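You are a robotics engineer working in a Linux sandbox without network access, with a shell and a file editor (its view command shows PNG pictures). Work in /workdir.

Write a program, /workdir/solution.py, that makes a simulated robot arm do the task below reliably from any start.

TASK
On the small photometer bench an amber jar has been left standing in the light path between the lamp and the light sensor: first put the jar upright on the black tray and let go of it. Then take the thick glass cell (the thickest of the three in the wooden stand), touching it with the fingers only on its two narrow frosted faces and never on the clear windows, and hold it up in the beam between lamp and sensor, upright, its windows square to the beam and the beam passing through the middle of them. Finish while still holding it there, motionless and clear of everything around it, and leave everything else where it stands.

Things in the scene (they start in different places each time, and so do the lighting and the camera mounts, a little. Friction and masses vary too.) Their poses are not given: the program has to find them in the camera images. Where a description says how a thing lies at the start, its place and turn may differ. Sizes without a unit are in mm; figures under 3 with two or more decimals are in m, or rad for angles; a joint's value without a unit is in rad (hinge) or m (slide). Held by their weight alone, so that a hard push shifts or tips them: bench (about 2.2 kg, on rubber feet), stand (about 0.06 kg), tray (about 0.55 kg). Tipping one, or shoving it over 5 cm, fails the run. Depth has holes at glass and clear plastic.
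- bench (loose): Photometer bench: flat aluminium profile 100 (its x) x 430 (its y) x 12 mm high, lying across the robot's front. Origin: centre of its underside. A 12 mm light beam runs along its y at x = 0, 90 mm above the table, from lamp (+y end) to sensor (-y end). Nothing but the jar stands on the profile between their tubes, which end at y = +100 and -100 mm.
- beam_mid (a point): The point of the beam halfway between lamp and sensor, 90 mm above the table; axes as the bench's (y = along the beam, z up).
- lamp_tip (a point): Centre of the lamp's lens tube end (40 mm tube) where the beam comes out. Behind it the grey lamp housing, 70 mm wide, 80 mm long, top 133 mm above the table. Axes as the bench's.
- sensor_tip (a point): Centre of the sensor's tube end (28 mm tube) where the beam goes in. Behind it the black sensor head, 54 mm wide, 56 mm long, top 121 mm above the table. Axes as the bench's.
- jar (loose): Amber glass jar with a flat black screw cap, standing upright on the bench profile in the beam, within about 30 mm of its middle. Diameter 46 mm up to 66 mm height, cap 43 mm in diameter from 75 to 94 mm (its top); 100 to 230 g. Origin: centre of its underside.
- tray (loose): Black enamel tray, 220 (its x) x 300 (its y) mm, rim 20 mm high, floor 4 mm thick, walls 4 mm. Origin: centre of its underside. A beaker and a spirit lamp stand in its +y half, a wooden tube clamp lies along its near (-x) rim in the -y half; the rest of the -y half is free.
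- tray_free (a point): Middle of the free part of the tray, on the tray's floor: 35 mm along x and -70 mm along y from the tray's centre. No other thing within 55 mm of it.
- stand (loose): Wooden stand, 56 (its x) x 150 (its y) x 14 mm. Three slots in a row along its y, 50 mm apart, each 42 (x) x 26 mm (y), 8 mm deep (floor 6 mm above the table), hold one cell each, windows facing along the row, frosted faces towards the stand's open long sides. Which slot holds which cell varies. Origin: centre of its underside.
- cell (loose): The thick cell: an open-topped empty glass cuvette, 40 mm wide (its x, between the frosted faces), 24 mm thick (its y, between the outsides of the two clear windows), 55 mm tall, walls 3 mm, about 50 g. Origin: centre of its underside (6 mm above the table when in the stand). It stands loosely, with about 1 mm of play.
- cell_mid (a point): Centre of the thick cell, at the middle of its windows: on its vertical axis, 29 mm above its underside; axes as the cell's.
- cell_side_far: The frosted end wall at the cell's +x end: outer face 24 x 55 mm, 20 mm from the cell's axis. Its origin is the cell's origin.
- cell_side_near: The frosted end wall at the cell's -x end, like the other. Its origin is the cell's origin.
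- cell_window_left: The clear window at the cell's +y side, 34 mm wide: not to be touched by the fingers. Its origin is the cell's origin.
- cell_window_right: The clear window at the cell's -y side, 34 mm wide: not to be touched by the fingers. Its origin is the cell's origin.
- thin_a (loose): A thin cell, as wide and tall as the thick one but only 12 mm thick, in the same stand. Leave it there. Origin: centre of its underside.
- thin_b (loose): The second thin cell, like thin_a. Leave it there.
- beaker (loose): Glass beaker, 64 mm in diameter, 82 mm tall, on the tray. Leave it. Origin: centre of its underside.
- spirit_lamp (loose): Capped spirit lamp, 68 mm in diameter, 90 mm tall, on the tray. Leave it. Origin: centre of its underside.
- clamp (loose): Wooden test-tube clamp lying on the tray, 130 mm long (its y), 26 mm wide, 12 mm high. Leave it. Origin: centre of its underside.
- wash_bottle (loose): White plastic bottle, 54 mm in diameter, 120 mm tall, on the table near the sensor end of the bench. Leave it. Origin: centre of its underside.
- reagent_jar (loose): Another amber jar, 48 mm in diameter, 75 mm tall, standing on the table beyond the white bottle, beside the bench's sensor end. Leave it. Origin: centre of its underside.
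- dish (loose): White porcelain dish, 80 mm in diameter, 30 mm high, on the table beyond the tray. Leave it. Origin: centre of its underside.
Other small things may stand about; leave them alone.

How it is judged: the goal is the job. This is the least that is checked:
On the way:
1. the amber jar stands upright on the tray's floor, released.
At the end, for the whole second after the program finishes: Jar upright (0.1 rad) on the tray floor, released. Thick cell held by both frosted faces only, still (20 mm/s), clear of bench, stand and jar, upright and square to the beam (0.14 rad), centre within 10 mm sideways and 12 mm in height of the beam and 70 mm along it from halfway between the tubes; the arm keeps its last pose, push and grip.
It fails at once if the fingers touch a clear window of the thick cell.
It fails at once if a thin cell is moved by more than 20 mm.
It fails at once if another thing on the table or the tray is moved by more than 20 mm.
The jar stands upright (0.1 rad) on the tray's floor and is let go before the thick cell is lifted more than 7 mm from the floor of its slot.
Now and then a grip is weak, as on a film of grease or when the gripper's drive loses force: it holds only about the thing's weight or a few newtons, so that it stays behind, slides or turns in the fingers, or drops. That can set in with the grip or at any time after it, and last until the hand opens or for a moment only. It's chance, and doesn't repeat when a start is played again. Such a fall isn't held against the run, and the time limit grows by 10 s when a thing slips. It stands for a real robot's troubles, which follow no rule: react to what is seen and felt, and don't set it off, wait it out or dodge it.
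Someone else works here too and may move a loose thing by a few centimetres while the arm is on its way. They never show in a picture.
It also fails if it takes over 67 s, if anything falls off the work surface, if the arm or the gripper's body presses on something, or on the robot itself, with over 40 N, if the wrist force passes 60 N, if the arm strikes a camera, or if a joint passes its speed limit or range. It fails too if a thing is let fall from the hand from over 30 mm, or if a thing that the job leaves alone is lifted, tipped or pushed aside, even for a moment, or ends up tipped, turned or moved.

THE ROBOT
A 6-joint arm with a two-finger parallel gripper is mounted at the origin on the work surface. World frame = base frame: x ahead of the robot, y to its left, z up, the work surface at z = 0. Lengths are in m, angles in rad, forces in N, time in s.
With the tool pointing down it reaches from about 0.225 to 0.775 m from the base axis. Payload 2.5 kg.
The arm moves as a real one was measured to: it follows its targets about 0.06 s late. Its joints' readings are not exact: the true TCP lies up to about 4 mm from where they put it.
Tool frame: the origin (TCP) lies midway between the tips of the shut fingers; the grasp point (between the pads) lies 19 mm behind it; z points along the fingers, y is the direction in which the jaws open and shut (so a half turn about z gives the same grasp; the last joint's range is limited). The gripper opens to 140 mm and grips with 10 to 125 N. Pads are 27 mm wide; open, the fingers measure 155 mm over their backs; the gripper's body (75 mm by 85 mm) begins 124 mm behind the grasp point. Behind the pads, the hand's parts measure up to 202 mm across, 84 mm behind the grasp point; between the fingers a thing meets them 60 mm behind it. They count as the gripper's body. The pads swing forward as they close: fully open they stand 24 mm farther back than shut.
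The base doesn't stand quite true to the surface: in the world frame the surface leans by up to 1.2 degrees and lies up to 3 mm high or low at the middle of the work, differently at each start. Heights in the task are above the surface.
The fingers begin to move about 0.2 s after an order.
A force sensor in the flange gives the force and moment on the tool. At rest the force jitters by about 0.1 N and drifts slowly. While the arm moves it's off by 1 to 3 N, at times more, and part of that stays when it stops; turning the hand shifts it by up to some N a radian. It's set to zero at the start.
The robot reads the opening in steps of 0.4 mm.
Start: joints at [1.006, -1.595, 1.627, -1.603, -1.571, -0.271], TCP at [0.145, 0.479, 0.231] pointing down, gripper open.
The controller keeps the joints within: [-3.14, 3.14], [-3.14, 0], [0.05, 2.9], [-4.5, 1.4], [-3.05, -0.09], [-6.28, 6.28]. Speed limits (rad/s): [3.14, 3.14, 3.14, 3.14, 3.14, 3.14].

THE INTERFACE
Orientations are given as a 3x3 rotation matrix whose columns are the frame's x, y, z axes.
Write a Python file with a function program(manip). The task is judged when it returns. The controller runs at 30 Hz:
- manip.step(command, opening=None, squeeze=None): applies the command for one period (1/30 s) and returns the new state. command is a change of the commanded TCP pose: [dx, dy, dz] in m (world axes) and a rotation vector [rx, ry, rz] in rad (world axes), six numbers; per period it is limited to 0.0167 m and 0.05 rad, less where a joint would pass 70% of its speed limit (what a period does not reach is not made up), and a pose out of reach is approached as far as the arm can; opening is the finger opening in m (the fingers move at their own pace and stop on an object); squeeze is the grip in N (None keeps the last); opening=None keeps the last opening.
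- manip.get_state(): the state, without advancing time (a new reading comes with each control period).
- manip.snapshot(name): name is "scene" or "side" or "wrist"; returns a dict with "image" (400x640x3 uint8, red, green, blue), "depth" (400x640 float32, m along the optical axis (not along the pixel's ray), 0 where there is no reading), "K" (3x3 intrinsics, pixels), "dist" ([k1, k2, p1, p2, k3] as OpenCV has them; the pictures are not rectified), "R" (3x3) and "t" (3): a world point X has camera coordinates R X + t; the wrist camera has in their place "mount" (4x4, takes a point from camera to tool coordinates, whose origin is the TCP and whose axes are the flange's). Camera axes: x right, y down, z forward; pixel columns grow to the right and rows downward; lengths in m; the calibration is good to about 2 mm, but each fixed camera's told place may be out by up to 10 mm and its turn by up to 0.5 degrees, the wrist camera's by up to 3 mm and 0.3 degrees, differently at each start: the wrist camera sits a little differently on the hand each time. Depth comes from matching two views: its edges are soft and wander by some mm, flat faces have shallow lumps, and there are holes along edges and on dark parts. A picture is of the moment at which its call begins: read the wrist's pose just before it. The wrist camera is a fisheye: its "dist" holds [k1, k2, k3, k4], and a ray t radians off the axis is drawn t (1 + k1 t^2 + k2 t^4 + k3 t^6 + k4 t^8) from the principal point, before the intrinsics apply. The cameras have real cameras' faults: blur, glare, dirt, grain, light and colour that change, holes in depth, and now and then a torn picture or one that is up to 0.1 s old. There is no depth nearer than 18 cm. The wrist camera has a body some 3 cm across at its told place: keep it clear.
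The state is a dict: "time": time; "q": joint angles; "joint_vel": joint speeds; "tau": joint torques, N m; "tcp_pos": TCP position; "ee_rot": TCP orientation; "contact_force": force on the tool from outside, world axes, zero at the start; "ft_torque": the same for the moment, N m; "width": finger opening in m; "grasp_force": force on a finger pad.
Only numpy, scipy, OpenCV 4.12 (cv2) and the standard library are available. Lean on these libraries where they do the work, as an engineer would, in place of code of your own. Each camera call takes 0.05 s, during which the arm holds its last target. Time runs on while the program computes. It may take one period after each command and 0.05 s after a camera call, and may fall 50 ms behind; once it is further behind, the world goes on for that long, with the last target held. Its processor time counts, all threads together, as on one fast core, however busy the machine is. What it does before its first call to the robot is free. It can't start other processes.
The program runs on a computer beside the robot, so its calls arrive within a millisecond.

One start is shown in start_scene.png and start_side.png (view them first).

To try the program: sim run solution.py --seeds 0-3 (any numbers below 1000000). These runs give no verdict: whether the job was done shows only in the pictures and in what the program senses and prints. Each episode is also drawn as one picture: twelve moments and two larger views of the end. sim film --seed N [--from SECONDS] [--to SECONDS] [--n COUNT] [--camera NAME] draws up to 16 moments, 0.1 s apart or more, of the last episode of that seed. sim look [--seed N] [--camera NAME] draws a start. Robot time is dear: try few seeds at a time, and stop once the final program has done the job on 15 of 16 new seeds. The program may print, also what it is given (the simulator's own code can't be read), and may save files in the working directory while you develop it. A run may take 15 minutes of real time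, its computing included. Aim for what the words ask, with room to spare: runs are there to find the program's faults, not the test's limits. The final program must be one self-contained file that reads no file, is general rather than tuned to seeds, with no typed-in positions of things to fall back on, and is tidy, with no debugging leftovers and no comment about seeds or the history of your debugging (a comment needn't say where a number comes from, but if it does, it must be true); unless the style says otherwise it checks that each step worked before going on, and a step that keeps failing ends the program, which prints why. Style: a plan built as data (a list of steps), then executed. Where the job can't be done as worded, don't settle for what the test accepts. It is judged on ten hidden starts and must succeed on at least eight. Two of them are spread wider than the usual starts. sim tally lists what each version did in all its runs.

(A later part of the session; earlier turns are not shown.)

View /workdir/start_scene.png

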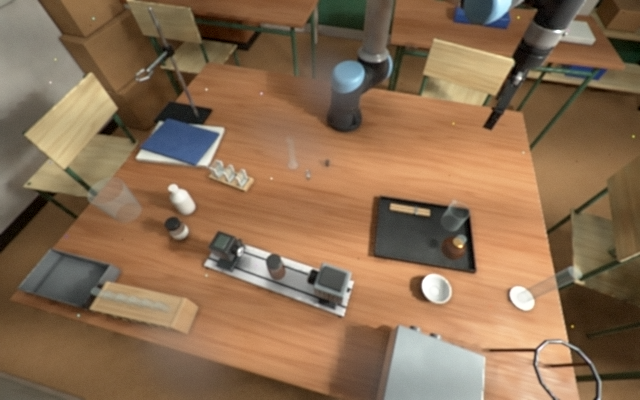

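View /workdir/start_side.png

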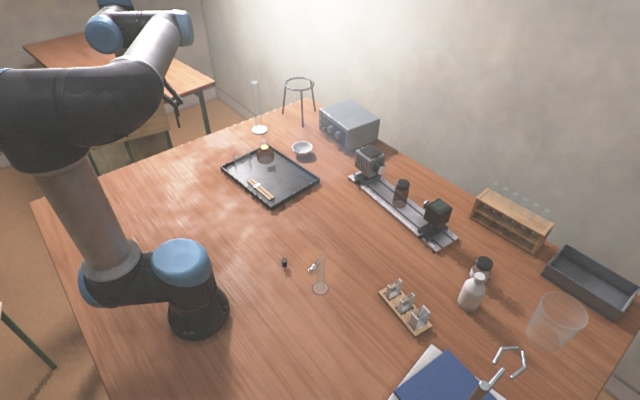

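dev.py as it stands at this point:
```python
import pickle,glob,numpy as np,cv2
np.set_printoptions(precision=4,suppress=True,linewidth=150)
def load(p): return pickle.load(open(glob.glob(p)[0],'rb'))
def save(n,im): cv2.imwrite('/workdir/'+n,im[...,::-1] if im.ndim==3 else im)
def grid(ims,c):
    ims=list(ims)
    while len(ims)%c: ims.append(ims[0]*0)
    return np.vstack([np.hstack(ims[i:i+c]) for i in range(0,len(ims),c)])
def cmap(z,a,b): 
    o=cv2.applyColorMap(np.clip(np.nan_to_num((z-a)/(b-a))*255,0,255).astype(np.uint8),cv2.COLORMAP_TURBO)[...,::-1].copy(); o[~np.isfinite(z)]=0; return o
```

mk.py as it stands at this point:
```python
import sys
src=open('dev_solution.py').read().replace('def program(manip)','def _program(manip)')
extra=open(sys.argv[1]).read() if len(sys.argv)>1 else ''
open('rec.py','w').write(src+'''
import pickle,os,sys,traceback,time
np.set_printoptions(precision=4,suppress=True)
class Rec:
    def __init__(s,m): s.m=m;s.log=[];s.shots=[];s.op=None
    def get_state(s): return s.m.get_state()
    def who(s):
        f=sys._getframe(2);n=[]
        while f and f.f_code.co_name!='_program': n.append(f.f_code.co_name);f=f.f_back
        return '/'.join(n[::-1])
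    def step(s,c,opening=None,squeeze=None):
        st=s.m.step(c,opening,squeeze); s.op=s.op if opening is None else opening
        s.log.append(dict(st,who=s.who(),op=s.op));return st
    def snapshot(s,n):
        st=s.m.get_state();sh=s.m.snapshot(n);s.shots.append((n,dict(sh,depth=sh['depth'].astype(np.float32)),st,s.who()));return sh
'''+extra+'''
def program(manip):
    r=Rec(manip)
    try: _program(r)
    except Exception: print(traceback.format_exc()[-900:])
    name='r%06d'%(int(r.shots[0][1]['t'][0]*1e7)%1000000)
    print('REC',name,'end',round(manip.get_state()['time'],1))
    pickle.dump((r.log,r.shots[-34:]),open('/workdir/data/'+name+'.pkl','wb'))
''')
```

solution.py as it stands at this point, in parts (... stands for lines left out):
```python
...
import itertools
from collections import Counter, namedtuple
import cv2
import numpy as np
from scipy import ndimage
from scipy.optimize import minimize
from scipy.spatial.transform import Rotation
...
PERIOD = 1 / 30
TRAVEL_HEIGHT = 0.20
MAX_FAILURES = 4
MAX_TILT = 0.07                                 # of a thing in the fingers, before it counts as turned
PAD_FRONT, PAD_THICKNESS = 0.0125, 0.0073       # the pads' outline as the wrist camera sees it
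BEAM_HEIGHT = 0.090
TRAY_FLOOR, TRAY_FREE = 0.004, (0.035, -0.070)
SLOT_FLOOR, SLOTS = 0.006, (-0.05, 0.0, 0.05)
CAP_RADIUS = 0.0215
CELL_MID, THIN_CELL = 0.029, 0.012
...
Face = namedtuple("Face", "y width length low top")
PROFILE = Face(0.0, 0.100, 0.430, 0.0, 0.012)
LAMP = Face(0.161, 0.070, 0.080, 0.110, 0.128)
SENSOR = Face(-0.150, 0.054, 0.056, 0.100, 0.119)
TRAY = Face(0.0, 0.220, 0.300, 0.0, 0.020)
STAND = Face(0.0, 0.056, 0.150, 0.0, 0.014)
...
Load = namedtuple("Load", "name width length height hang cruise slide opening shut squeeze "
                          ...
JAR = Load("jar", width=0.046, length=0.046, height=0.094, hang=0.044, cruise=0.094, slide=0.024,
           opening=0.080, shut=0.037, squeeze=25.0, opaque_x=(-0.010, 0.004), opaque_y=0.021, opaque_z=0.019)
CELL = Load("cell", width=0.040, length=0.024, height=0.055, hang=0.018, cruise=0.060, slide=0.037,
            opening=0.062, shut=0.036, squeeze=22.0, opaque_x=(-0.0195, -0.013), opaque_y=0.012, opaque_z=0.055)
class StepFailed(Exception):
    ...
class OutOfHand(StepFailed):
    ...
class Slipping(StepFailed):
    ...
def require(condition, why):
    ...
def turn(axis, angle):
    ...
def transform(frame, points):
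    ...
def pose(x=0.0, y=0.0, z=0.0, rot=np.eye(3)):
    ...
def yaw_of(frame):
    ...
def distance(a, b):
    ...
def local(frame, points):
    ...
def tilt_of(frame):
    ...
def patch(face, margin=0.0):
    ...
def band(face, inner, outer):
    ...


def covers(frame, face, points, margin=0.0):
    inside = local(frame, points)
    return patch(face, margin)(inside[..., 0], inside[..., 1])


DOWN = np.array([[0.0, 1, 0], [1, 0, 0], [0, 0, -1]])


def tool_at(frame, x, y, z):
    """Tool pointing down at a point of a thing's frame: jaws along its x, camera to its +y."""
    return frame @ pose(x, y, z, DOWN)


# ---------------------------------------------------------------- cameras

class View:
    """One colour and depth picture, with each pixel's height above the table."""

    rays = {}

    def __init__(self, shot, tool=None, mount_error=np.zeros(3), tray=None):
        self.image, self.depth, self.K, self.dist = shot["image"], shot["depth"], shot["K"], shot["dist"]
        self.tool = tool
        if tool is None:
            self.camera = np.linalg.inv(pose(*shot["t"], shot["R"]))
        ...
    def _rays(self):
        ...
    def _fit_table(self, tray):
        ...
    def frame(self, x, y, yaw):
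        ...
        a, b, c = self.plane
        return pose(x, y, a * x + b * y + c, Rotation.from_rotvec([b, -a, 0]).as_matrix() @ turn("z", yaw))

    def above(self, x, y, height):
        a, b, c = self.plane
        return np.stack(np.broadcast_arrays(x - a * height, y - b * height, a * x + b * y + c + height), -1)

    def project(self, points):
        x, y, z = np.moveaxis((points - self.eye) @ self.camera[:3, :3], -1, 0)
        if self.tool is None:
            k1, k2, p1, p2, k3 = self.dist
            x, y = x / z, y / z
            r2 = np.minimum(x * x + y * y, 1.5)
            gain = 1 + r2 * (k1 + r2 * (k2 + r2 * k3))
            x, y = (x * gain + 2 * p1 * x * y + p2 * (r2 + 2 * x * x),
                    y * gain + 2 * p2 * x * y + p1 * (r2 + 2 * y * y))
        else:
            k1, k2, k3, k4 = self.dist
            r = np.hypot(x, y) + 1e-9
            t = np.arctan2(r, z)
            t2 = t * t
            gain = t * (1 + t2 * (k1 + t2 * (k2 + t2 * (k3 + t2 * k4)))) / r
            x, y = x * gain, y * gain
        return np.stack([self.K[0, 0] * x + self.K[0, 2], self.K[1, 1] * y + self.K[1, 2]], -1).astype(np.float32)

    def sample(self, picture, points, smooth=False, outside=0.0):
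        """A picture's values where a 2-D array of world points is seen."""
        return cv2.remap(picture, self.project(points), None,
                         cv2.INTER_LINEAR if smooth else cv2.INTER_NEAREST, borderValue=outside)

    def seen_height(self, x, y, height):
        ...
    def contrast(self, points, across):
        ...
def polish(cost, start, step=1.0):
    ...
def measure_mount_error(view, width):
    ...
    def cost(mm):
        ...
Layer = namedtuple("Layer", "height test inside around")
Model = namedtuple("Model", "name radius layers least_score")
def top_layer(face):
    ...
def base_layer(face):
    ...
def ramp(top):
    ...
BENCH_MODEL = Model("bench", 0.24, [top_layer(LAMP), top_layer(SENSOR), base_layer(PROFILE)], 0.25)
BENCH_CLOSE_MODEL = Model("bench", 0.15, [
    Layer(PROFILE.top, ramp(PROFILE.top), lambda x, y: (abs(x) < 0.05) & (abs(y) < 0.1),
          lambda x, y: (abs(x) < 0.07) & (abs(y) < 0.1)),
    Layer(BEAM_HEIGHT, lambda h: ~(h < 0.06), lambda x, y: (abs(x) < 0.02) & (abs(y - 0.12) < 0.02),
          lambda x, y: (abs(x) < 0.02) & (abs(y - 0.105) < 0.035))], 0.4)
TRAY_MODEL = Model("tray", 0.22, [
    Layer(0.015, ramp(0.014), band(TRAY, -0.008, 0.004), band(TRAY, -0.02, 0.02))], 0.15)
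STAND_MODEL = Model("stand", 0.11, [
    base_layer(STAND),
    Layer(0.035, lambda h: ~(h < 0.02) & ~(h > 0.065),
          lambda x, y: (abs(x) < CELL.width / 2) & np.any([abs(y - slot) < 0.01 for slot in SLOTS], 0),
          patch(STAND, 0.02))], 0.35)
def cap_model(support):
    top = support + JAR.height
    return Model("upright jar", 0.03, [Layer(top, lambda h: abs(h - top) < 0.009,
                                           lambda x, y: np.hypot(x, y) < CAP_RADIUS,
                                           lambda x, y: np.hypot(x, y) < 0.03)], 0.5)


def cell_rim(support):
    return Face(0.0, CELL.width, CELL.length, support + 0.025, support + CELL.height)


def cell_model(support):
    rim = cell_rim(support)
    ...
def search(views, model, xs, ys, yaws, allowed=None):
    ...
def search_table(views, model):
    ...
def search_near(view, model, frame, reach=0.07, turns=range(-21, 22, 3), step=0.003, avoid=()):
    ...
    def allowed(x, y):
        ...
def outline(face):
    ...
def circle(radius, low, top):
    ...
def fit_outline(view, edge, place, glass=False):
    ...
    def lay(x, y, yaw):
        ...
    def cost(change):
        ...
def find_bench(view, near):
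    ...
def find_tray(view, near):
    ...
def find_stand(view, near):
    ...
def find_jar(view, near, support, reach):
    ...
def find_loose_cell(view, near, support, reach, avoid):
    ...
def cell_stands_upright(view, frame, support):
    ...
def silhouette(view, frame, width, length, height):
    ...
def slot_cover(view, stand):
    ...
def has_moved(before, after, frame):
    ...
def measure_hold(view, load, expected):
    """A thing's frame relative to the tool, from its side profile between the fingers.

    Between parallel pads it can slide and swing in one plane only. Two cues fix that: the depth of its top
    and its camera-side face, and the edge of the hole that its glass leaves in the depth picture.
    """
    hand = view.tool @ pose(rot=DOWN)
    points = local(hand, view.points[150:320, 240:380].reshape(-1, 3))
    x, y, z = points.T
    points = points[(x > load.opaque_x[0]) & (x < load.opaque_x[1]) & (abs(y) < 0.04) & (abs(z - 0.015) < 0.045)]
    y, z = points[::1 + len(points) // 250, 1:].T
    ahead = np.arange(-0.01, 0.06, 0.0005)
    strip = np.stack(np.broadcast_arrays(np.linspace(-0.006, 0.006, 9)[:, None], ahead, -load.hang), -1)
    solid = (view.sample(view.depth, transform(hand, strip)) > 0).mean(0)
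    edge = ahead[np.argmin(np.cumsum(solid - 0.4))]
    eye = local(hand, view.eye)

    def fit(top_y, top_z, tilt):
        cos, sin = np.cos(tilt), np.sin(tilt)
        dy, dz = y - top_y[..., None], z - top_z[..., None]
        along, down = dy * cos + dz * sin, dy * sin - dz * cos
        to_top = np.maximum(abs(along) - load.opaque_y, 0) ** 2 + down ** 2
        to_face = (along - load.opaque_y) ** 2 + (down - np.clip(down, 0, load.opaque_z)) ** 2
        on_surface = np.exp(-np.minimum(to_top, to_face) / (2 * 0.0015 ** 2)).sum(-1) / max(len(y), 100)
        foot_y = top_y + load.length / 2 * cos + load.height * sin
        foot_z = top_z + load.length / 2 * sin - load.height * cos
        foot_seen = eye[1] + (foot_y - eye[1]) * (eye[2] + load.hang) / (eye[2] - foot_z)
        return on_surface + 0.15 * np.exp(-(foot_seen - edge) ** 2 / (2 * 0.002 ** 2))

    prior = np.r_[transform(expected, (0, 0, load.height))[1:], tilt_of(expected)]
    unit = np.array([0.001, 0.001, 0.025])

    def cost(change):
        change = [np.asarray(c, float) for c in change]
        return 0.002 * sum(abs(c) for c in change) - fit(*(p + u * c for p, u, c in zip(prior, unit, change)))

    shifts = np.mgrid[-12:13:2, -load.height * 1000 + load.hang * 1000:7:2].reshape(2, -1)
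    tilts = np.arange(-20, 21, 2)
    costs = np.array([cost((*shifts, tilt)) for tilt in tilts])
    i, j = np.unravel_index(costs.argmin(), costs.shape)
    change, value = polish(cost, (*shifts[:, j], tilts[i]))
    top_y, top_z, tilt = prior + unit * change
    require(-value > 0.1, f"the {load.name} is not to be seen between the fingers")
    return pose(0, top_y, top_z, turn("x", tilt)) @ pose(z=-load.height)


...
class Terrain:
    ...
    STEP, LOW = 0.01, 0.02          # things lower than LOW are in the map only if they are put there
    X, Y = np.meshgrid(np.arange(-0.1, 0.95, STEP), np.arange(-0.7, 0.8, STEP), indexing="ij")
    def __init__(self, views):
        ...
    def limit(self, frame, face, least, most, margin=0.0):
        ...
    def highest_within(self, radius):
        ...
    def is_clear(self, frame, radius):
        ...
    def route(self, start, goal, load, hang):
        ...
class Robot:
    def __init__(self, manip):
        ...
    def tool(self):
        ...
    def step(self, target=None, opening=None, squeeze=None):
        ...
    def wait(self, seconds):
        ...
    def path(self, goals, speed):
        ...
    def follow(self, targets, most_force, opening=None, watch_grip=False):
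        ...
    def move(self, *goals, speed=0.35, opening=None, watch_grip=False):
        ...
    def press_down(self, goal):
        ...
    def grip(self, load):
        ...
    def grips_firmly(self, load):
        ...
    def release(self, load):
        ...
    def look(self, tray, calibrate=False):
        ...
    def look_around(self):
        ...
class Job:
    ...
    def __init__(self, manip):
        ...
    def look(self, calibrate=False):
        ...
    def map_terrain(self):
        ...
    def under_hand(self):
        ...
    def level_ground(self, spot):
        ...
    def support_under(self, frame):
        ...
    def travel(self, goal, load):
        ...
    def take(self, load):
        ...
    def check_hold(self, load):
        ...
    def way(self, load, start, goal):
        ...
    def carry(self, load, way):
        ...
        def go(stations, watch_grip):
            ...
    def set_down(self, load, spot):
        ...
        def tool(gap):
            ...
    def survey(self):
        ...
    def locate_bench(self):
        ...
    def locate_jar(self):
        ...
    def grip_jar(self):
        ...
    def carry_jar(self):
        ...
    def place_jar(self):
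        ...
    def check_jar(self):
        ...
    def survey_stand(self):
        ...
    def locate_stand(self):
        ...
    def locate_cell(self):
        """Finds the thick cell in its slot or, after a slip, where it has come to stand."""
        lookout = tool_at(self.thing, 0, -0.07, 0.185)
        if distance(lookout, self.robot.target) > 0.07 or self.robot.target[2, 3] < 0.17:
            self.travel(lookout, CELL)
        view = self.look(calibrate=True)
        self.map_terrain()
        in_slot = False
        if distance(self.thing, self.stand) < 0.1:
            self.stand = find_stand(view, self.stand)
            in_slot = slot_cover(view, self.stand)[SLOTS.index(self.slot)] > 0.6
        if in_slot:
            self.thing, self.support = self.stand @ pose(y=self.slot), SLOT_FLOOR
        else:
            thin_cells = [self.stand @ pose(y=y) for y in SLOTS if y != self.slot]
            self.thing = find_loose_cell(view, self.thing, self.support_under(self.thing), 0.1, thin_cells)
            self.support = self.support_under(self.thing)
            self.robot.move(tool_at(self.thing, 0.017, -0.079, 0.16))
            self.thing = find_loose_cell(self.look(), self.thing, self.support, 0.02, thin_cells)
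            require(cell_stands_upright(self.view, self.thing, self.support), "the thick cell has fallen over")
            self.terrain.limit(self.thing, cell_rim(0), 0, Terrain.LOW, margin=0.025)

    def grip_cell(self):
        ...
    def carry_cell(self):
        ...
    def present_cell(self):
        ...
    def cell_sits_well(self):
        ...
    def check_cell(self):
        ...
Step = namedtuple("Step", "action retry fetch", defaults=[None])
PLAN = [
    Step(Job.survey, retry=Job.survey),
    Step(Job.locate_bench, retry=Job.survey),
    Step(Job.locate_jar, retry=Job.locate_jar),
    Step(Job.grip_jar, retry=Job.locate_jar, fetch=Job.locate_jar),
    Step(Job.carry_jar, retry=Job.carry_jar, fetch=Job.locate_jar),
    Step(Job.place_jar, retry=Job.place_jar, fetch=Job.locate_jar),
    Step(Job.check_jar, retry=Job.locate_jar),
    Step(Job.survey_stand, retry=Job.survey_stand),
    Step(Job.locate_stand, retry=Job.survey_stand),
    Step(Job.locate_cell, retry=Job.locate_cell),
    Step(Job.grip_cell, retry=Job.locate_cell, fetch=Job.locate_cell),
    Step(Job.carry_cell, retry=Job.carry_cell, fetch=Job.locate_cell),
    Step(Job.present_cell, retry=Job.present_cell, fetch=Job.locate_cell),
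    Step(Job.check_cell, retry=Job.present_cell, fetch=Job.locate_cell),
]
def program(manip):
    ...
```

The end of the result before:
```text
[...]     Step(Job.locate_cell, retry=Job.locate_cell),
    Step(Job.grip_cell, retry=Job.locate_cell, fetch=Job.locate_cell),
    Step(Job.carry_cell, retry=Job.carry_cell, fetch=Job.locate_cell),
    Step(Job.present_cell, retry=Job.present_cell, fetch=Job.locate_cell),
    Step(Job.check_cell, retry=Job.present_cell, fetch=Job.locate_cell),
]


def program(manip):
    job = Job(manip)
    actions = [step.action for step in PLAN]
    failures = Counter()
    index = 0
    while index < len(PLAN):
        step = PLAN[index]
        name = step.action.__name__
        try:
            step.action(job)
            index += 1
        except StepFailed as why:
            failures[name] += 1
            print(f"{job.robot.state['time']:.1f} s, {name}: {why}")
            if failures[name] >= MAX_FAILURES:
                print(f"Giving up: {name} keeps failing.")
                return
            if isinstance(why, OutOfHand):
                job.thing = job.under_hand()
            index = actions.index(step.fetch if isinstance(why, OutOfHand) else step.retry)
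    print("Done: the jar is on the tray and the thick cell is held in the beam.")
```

```bash
cd /workdir; cp dev_solution.py prev_solution.py; python3 - <<'E'
s=open('dev_solution.py').read()
def rep(a,b):
    global s
    assert s.count(a)==1,(s.count(a),a); s=s.replace(a,b)
def cut(a,b,new):
    global s
    i=s.index(a);j=s.index(b,i); s=s[:i]+new+s[j:]
cut("    def project(self","    def sample(",'''    def project(self, points):
        seen = ((points - self.eye) @ self.camera[:3, :3]).reshape(-1, 1, 3)
        rays = seen / np.maximum(seen[..., 2:], 1e-3)
        if self.tool is None:       # clipped, since far outside the picture the lens model folds back into it
            pixels, _ = cv2.projectPoints(rays.clip(-1.3, 1.3), np.zeros(3), np.zeros(3), self.K, self.dist)
        else:
            pixels = cv2.fisheye.distortPoints(rays[..., :2].copy(), self.K, self.dist)
        return pixels.reshape(*points.shape[:-1], 2).astype(np.float32)

''')
rep('''    """One colour and depth picture, with each pixel's height above the table."""''','''    """One colour and depth picture, with each pixel's height above the table.

    `tool` is given for the wrist camera only. `tray` keeps the tray's floor from being taken for the table.
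    """''')
rep("DOWN = np.array(","# Turns the tool frame into the \"hand\" frame (z up the fingers, x along the jaws, camera to +y), and back.\nDOWN = np.array(")
rep("frame relative to the tool, from","frame relative to the hand, from")
cut('    return Model("upright jar"',"def cell_rim",'''    return Model("upright jar", 0.03, [
        Layer(top, lambda h: abs(h - top) < 0.009,
              lambda x, y: np.hypot(x, y) < CAP_RADIUS, lambda x, y: np.hypot(x, y) < 0.03)], 0.5)


''')
rep("if distance(self.thing, self.stand) < 0.1:","if distance(self.thing, self.stand @ pose(y=self.slot)) < 0.03:")
cut("            self.thing = find_loose_cell(view","            self.terrain.limit(self.thing, cell_rim",'''            cell = find_loose_cell(view, self.thing, self.support_under(self.thing), 0.1, thin_cells)
            support = self.support_under(cell)
            self.robot.move(tool_at(cell, 0.017, -0.079, 0.16))         # puts the camera straight above it
            cell = find_loose_cell(self.look(), cell, support, 0.02, thin_cells)
            require(cell_stands_upright(self.view, cell, support), "the thick cell has fallen over")
            self.thing, self.support = cell, support
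''')
open('dev_solution.py','w').write(s)
open('solution.py','w').write(''.join(l for l in s.splitlines(True) if '#DEV' not in l))
E
python3 - <<'E'
from dev import *; import solution as S, prev_solution as P, time
log,shots=load('data/r368327.pkl')
i=[i for i,s in enumerate(shots) if s[0]=='scene'][2]; w=shots[i-1];T=S.pose(*w[2]['tcp_pos'],w[2]['ee_rot']);r=[]
for M in (S,P):
    vs=[M.View(w[1],T),M.View(shots[i][1]),M.View(shots[i+1][1])];t=time.time();r.append(M.Terrain(vs).top);print(time.time()-t)
    t=time.time();print(M.search_table(vs[1:],M.STAND_MODEL)[:2,3],time.time()-t)
print((r[0]!=r[1]).sum())
E
(cat x_drop.py; echo "LO,HI,DUR,KEYS=20,95,[3,9],['carry_jar','carry_cell']; GAP={'jar':.0013,'ell':.0006}") > x1.py; python3 mk.py x1.py; sim run rec.py --seeds 40-43 > out.txt; grep -v -E "^ +(mount|fit|tray|stand|bench|cover|upright jar|route|cap|moved) ?" out.txt | cut -c1-150
```

```text
0.32127881050109863
[ 0.35  -0.295] 0.7406606674194336
0.061832427978515625
    stand 0.65 [ 0.35  -0.295 -0.087]
[ 0.35  -0.295] 0.526249885559082
0
seed 40: ran (39.27 s, 0.73 s of it while the program computed)
  peaks (forces smoothed over 0.04 s; joint_speed as a share of its limit): {'wrist_N': 17.07, 'joint_speed': 0.33}
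  printed:
    0.0 survey
    0.0 locate_bench
    FAULTS {'carry_jar': (45, 3), 'carry_cell': (90, 9)}
    2.9 locate_jar
    3.2 grip_jar
        hold 241 1.07 edge 20.5 [-1.92  0.11 -0.  ]
        hold 217 1.05 edge 20.5 [-1.94 -0.15 -0.  ]
    7.1 carry_jar
    INJECT carry_jar 8.62 [0.5539 0.1947 0.0934]
    the grip on the jar gives way: looking for a spot to put it down
        hold 212 1.07 edge 20.5 [-1.95 -0.25 -0.01]
    10.6 place_jar
        hold 218 1.08 edge 20.5 [-1.92 -0.16 -0.01]
        hold 214 1.06 edge 20.5 [-1.83 -0.15 -0.01]
        hold 213 1.07 edge 20.5 [-1.98 -0.13 -0.  ]
        touch True [ 0.4044 -2.2092 -0.5948]
    13.7 check_jar
    14.8 survey_stand
    14.8 locate_stand
    17.3 locate_cell
    17.5 grip_cell
        hold 166 0.4 edge 12.5 [ 3.19 -0.48 -0.04]
        hold 201 0.45 edge 14.0 [ 2.3  -0.37 -0.01]
    21.2 carry_cell
    INJECT carry_cell 24.24 [ 0.4169 -0.0712  0.0626]
    the grip on the cell gives way: looking for a spot to put it down
        hold 232 0.67 edge 15.0 [ 1.8  -0.44  0.02]
        hold 129 0.59 edge 14.0 [ 2.52 -0.61 -0.01]
        hold 206 0.44 edge 14.0 [ 2.49 -0.65 -0.01]
        touch True [ 0.6661  1.9322 -0.5261]
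    27.5 s, carry_cell: the cell was put down to be gripped afresh
    27.5 locate_cell
        upright thick cell 0.4 [ 0.423 -0.029 -0.209]
        upright thick cell 0.55 [ 0.422 -0.029 -0.209]
        walls 49 0
    29.7 grip_cell
        hold 204 0.5 edge 12.5 [1.1  0.09 0.  ]
        hold 189 0.47 edge 12.5 [ 1.48  0.16 -0.01]
    33.4 carry_cell
    36.6 present_cell
        hold 128 0.6 edge 12.5 [ 1.48  0.16 -0.01]
        hold 247 0.64 edge 14.0 [1.7  0.16 0.01]
    37.6 check_cell
        hold 133 0.61 edge 14.0 [ 1.72 -0.09  0.  ]
        final [ 0.013  4.507 89.6    0.004]
    The cell's centre is +0.0 mm beside and -0.4 mm above the beam, and the cell is 0.00 rad off square.
    Done: the jar is on the tray and the thick cell is held in the beam.
    REC r795113 end 37.9
seed 41: ran (48.61 s, 0.88 s of it while the program computed)
  peaks (forces smoothed over 0.04 s; joint_speed as a share of its limit): {'wrist_N': 17.76, 'joint_speed': 0.34}
  printed:
    0.0 survey
    0.0 locate_bench
    FAULTS {'carry_jar': (90, 9), 'carry_cell': (75, 9)}
    3.1 locate_jar
    3.4 grip_jar
        hold 232 1.08 edge 21.0 [-0.7   0.92 -0.01]
        hold 217 1.06 edge 21.0 [-0.47  0.61 -0.02]
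    7.3 carry_jar
    INJECT carry_jar 10.32 [0.3855 0.1713 0.0986]
    the grip on the jar gives way: looking for a spot to put it down
        hold 222 1.06 edge 21.0 [-0.9   0.79 -0.01]
        hold 220 1.06 edge 21.0 [-0.87  0.57 -0.01]
        hold 219 1.07 edge 21.0 [-0.67  0.56 -0.01]
        touch True [ 0.2523 -1.8108  0.0911]
    13.6 s, carry_jar: the jar was put down to be gripped afresh
    13.6 locate_jar
    14.7 grip_jar
        hold 242 1.07 edge 20.5 [-1.44  0.7  -0.01]
        hold 220 1.05 edge 20.5 [-1.25  0.48 -0.01]
    18.6 carry_jar
    21.0 place_jar
        hold 218 1.07 edge 20.5 [-1.36  0.38 -0.01]
        hold 218 1.07 edge 20.5 [-1.22  0.32 -0.01]
        hold 217 1.06 edge 20.5 [-1.23  0.31 -0.01]
        touch True [ 0.133  -2.2899  0.0331]
    24.0 check_jar
    25.1 survey_stand
    25.1 locate_stand
    27.7 locate_cell
    27.9 grip_cell
        hold 178 0.47 edge 12.0 [ 1.28  0.62 -0.01]
        hold 194 0.43 edge 12.0 [ 1.79  0.64 -0.02]
    31.8 carry_cell
    INJECT carry_cell 34.36 [ 0.3404 -0.0754  0.0671]
    the grip on the cell gives way: looking for a spot to put it down
        hold 221 0.73 edge 14.0 [1.44 1.4  0.02]
        hold 231 0.62 edge 12.0 [ 1.71  1.36 -0.01]
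        hold 201 0.43 edge 12.0 [ 2.08  0.93 -0.03]
        touch True [ 0.5117  0.2818 -0.0175]
    37.6 s, carry_cell: the cell was put down to be gripped afresh
    37.6 locate_cell
        upright thick cell 0.39 [ 0.37  -0.055 -0.105]
        upright thick cell 0.47 [ 0.371 -0.055  0.   ]
        walls 52 0
    39.7 grip_cell
        hold 199 0.5 edge 12.0 [ 1.37  0.87 -0.  ]
        hold 197 0.42 edge 12.0 [ 1.9   1.2  -0.02]
    43.5 carry_cell
    46.0 present_cell
        hold 247 0.6 edge 12.0 [ 1.91  1.24 -0.02]
        hold 131 0.63 edge 13.0 [ 2.11  1.14 -0.01]
    46.9 check_cell
        hold 132 0.59 edge 12.0 [ 1.89  1.27 -0.02]
        final [-0.351  5.86  89.989  0.019]
    The cell's centre is -0.4 mm beside and -0.0 mm above the beam, and the cell is 0.02 rad off square.
    Done: the jar is on the tray and the thick cell is held in the beam.
    REC r514306 end 47.2
seed 42: ran (38.32 s, 0.83 s of it while the program computed)
  peaks (forces smoothed over 0.04 s; joint_speed as a share of its limit): {'wrist_N': 9.33, 'joint_speed': 0.32}
  printed:
    0.0 survey
    0.0 locate_bench
    FAULTS {'carry_jar': (34, 3), 'carry_cell': (67, 9)}
    3.5 locate_jar
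    3.7 grip_jar
        hold 239 1.05 edge 19.5 [-2.08 -0.12 -0.01]
        hold 216 1.06 edge 20.5 [-2.12 -0.46 -0.01]
    7.7 carry_jar
    INJECT carry_jar 8.84 [ 0.634  -0.0503  0.0989]
    the grip on the jar gives way: looking for a spot to put it down
        hold 216 1.07 edge 20.5 [-2.03 -0.56 -0.01]
        hold 217 1.07 edge 20.5 [-2.14 -0.44 -0.01]
        hold 215 1.05 edge 20.5 [-2.1  -0.41 -0.01]
        touch True [ 0.2739 -2.7072 -0.7644]
    13.0 s, carry_jar: the jar was put down to be gripped afresh
    13.0 locate_jar
    14.1 grip_jar
        hold 237 1.07 edge 20.5 [-1.58 -0.43 -0.01]
        hold 216 1.08 edge 20.5 [-1.55 -0.72 -0.01]
    18.0 carry_jar
    21.5 place_jar
        hold 218 1.06 edge 20.5 [-1.68 -0.7  -0.01]
        hold 218 1.07 edge 20.5 [-1.68 -0.79 -0.01]
        hold 216 1.07 edge 21.5 [-1.48 -0.8  -0.  ]
        touch True [ 0.3652 -1.5807 -0.7204]
    24.6 check_jar
    25.6 survey_stand
    25.6 locate_stand
    28.1 locate_cell
    28.3 grip_cell
        hold 181 0.51 edge 12.0 [ 1.42 -0.95 -0.02]
        hold 180 0.5 edge 12.0 [ 1.33 -0.96 -0.03]
    32.2 carry_cell
    INJECT carry_cell 34.46 [ 0.6369 -0.1136  0.076 ]
    the grip on the cell gives way: looking for a spot to put it down
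        hold 220 0.69 edge 12.0 [ 1.11 -1.03 -0.02]
    35.7 present_cell
        hold 229 0.68 edge 13.0 [ 0.64 -1.03  0.  ]
        hold 232 0.67 edge 12.0 [ 0.83 -1.01 -0.02]
    36.6 check_cell
        hold 228 0.65 edge 12.0 [ 0.88 -1.5  -0.02]
        final [ 0.282 -9.869 89.471  0.022]
    The cell's centre is +0.3 mm beside and -0.5 mm above the beam, and the cell is 0.02 rad off square.
    Done: the jar is on the tray and the thick cell is held in the beam.
    REC r824394 end 36.9
seed 43: ran (38.75 s, 0.87 s of it while the program computed)
  peaks (forces smoothed over 0.04 s; joint_speed as a share of its limit): {'wrist_N': 12.22, 'joint_speed': 0.36}
  printed:
    0.0 survey
    0.0 locate_bench
    FAULTS {'carry_jar': (78, 3), 'carry_cell': (45, 3)}
    3.6 locate_jar
    3.8 grip_jar
        hold 241 1.06 edge 20.5 [-1.52 -0.19 -0.01]
        hold 220 1.07 edge 20.5 [-1.69 -0.44 -0.01]
    7.7 carry_jar
    INJECT carry_jar 10.32 [ 0.4029 -0.0311  0.1031]
    the grip on the jar gives way: looking for a spot to put it down
        hold 220 1.07 edge 20.5 [-1.52 -0.47 -0.01]
        hold 221 1.07 edge 20.5 [-1.51 -0.52 -0.01]
        hold 221 1.06 edge 20.5 [-1.44 -0.5  -0.01]
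        touch True [ 0.4345 -2.724  -0.7286]
    13.7 s, carry_jar: the jar was put down to be gripped afresh
    13.7 locate_jar
    14.8 grip_jar
        hold 243 1.07 edge 20.5 [-1.55 -0.46 -0.01]
        hold 221 1.08 edge 20.5 [-1.46 -0.74 -0.01]
    18.7 carry_jar
    21.9 place_jar
        hold 219 1.08 edge 20.5 [-1.59 -0.86 -0.01]
        hold 221 1.07 edge 20.5 [-1.48 -0.69 -0.01]
        hold 220 1.07 edge 20.5 [-1.48 -0.83 -0.01]
        touch True [ 0.0996 -2.5537 -0.6612]
    25.1 check_jar
    26.1 survey_stand
    26.1 locate_stand
    28.7 locate_cell
    28.9 grip_cell
        hold 207 0.45 edge 12.5 [ 0.98 -0.99 -0.  ]
        hold 186 0.48 edge 12.5 [ 1.56 -0.48 -0.01]
    33.0 carry_cell
    INJECT carry_cell 34.51 [ 0.4636 -0.1683  0.078 ]
    the grip on the cell gives way: looking for a spot to put it down
        hold 132 0.62 edge 13.5 [ 1.1  -0.57  0.  ]
    36.2 present_cell
        hold 144 0.58 edge 12.5 [ 1.92 -0.94 -0.03]
        hold 144 0.57 edge 12.5 [ 1.96 -0.42 -0.02]
    37.1 check_cell
        hold 145 0.57 edge 12.5 [ 1.89 -0.69 -0.02]
        final [-0.856  5.751 90.144  0.032]
    The cell's centre is -0.9 mm beside and +0.1 mm above the beam, and the cell is 0.03 rad off square.
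    Done: the jar is on the tray and the thick cell is held in the beam.
    REC r410337 end 37.4
seed 40 drawn, picture: /workdir/pics/film_52_40.png
seed 41 drawn, picture: /workdir/pics/film_52_41.png
seed 42 drawn, picture: /workdir/pics/film_52_42.png
seed 43 drawn, picture: /workdir/pics/film_52_43.png
4 run
```

```bash
cd /workdir; sim run solution.py --seeds 1000-1007 > f1.txt; sed 's/(forces smoothed.*limit)//' f1.txt | grep -v printed
```

```text
seed 1000: ran (28.28 s, 0.87 s of it while the program computed)
  peaks : {'wrist_N': 10.96, 'joint_speed': 0.31}
    The cell's centre is -0.5 mm beside and -0.1 mm above the beam, and the cell is 0.03 rad off square.
    Done: the jar is on the tray and the thick cell is held in the beam.
seed 1001: ran (28.14 s, 0.53 s of it while the program computed)
  peaks : {'wrist_N': 8.31, 'joint_speed': 0.36}
    The cell's centre is -0.8 mm beside and +0.0 mm above the beam, and the cell is 0.02 rad off square.
    Done: the jar is on the tray and the thick cell is held in the beam.
seed 1002: ran (28.65 s, 0.7 s of it while the program computed)
  peaks : {'wrist_N': 5.5, 'joint_speed': 0.31}
    The cell's centre is -0.4 mm beside and -0.4 mm above the beam, and the cell is 0.01 rad off square.
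    Done: the jar is on the tray and the thick cell is held in the beam.
seed 1003: ran (28.67 s, 0.59 s of it while the program computed)
  peaks : {'wrist_N': 3.62, 'joint_speed': 0.34}
    The cell's centre is +0.7 mm beside and -0.6 mm above the beam, and the cell is 0.02 rad off square.
    Done: the jar is on the tray and the thick cell is held in the beam.
seed 1004: ran (35.48 s, 0.67 s of it while the program computed)
  peaks : {'wrist_N': 11.79, 'joint_speed': 0.31}
    6.6 s, grip_jar: the grip on the jar is weak
    23.5 s, grip_cell: the grip on the cell is weak
    The cell's centre is -0.5 mm beside and -0.4 mm above the beam, and the cell is 0.01 rad off square.
    Done: the jar is on the tray and the thick cell is held in the beam.
seed 1005: ran (22.05 s, 1.03 s of it while the program computed)
  peaks : {'wrist_N': 8.66, 'joint_speed': 0.7}
    18.0 s, locate_stand: an outline is unclear
    18.9 s, locate_stand: an outline is unclear
    19.8 s, locate_stand: an outline is unclear
    20.7 s, locate_stand: an outline is unclear
    Giving up: locate_stand keeps failing.
seed 1006: ran (29.09 s, 0.88 s of it while the program computed)
  peaks : {'wrist_N': 9.15, 'joint_speed': 0.3}
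    The cell's centre is +0.8 mm beside and +0.2 mm above the beam, and the cell is 0.03 rad off square.
    Done: the jar is on the tray and the thick cell is held in the beam.
seed 1007: ran (29.76 s, 0.57 s of it while the program computed)
  peaks : {'wrist_N': 7.68, 'joint_speed': 0.3}
    The cell's centre is -0.8 mm beside and +0.3 mm above the beam, and the cell is 0.02 rad off square.
    Done: the jar is on the tray and the thick cell is held in the beam.
seed 1000 drawn, picture: /workdir/pics/film_60_1000.png
seed 1001 drawn, picture: /workdir/pics/film_60_1001.png
seed 1002 drawn, picture: /workdir/pics/film_60_1002.png
seed 1003 drawn, picture: /workdir/pics/film_60_1003.png
seed 1004 drawn, picture: /workdir/pics/film_60_1004.png
seed 1005 drawn, picture: /workdir/pics/film_60_1005.png
seed 1006 drawn, picture: /workdir/pics/film_60_1006.png
seed 1007 drawn, picture: /workdir/pics/film_60_1007.png
8 run
```

View /workdir/pics/film_60_1005.png

```bash
cd /workdir; python3 mk.py; sim run rec.py --seeds 1005 | cut -c1-150 | grep -v -E "hold|mount"
```

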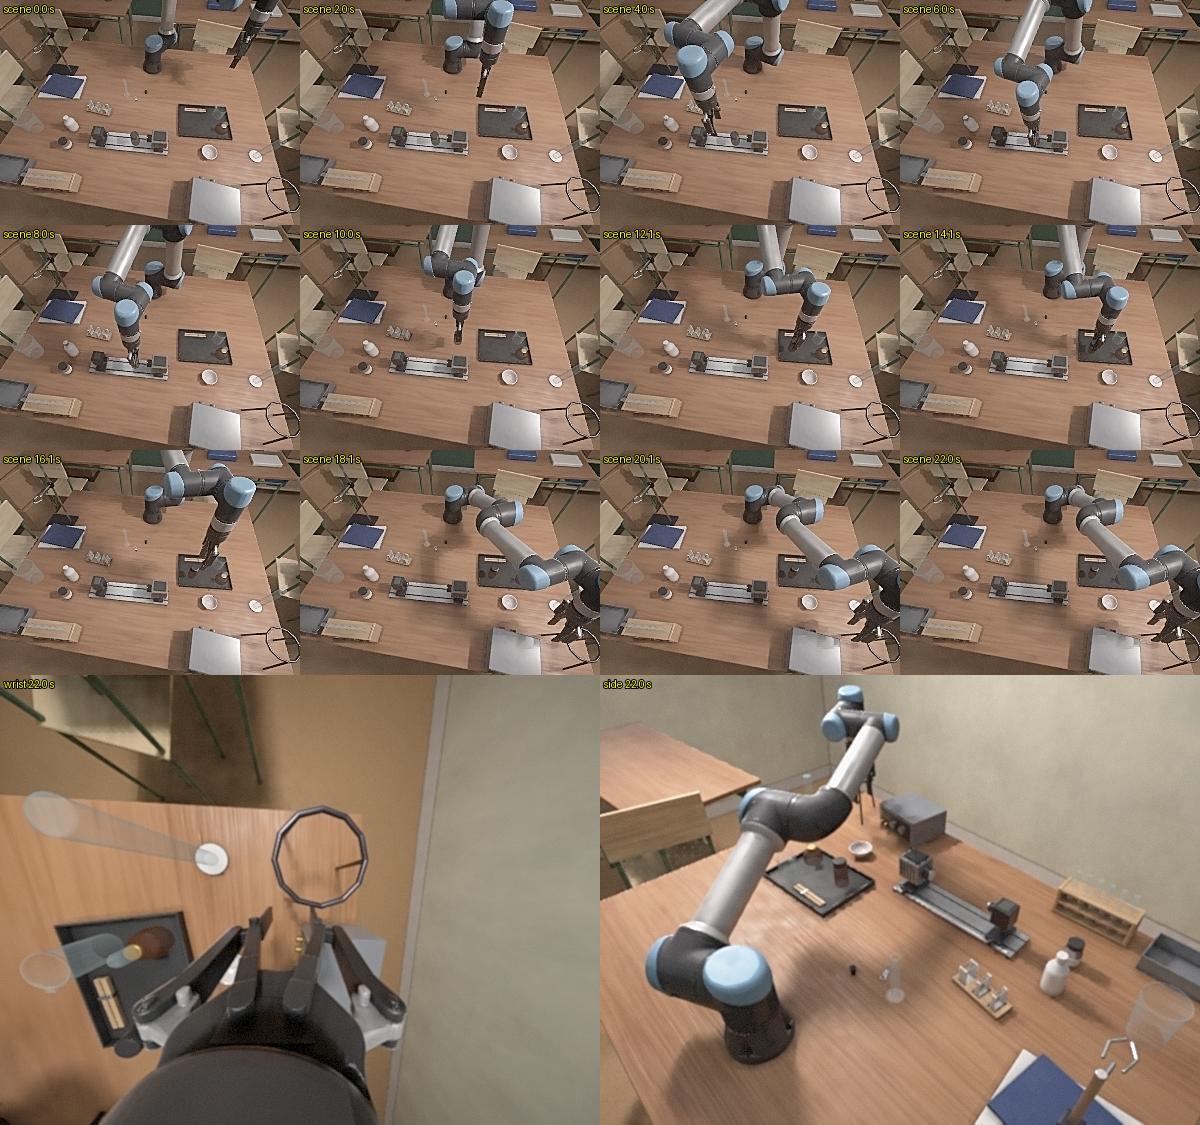

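```text
seed 1005: stopped at 23.93 s: the force at the wrist passed 60 N (23.93 s, 0.89 s of it while the program computed)
  peaks (forces smoothed over 0.04 s; joint_speed as a share of its limit): {'wrist_N': 65.68, 'joint_speed': 0.7}
  printed:
    0.0 survey
        bench 0.53 [ 0.63  -0.045  0.087]
        tray 0.25 [0.43  0.355 0.087]
        stand 0.49 [0.92  0.735 0.   ]
    0.0 locate_bench
        bench 0.89 [ 0.626 -0.046  0.087]
        fit 0.89 [626.3 -45.8  58.9]
    3.4 locate_jar
        upright jar 0.88 [ 0.62  -0.006  0.059]
        fit 0.99 [620.5  -5.5 272.1]
    3.7 grip_jar
        upright jar 0.91 [ 0.62  -0.003  0.059]
        fit 1.16 [620.6  -4.5 418.8]
    7.6 carry_jar
        route [94, 94, 94, 94, 94, 94, 94, 94, 94, 94, 94, 94, 94, 94, 94, 94, 94, 94, 94, 94, 94, 94] [0.48 0.09 0.09]
    11.3 place_jar
        tray 0.37 [0.425 0.368 0.087]
        touch True [ 0.3383 -2.4523 -0.7087]
    14.3 check_jar
        tray 0.47 [0.426 0.369 0.087]
        upright jar 0.91 [0.466 0.301 0.087]
        fit 0.82 [467.2 301.1 225. ]
        cap slope [0.0189 0.0051] 0.09750235 [ 0.0351 -0.0712  0.    ]
    15.4 survey_stand
        stand 0.53 [0.92 0.72 0.  ]
    15.4 locate_stand
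        stand 0.37 [ 0.911  0.651 -0.157]
        fit 0.34 [920.9 639.1 -23.1]
    17.9 s, locate_stand: an outline is unclear
    17.9 survey_stand
        stand 0.46 [ 0.45  -0.275 -0.087]
    17.9 locate_stand
        stand 0.68 [ 0.435 -0.275 -0.087]
        fit 0.72 [ 439.1 -273.3  -99.8]
        cover [0.   0.06 0.69]
    22.0 locate_cell
        stand 0.68 [ 0.436 -0.273 -0.1  ]
        fit 0.71 [ 439.1 -274.2 -103.3]
        cover [0.01 0.01 0.72]
    22.3 grip_cell
        moved px 0
seed 1005 drawn, picture: /workdir/pics/film_61_1005.png
1 run
```

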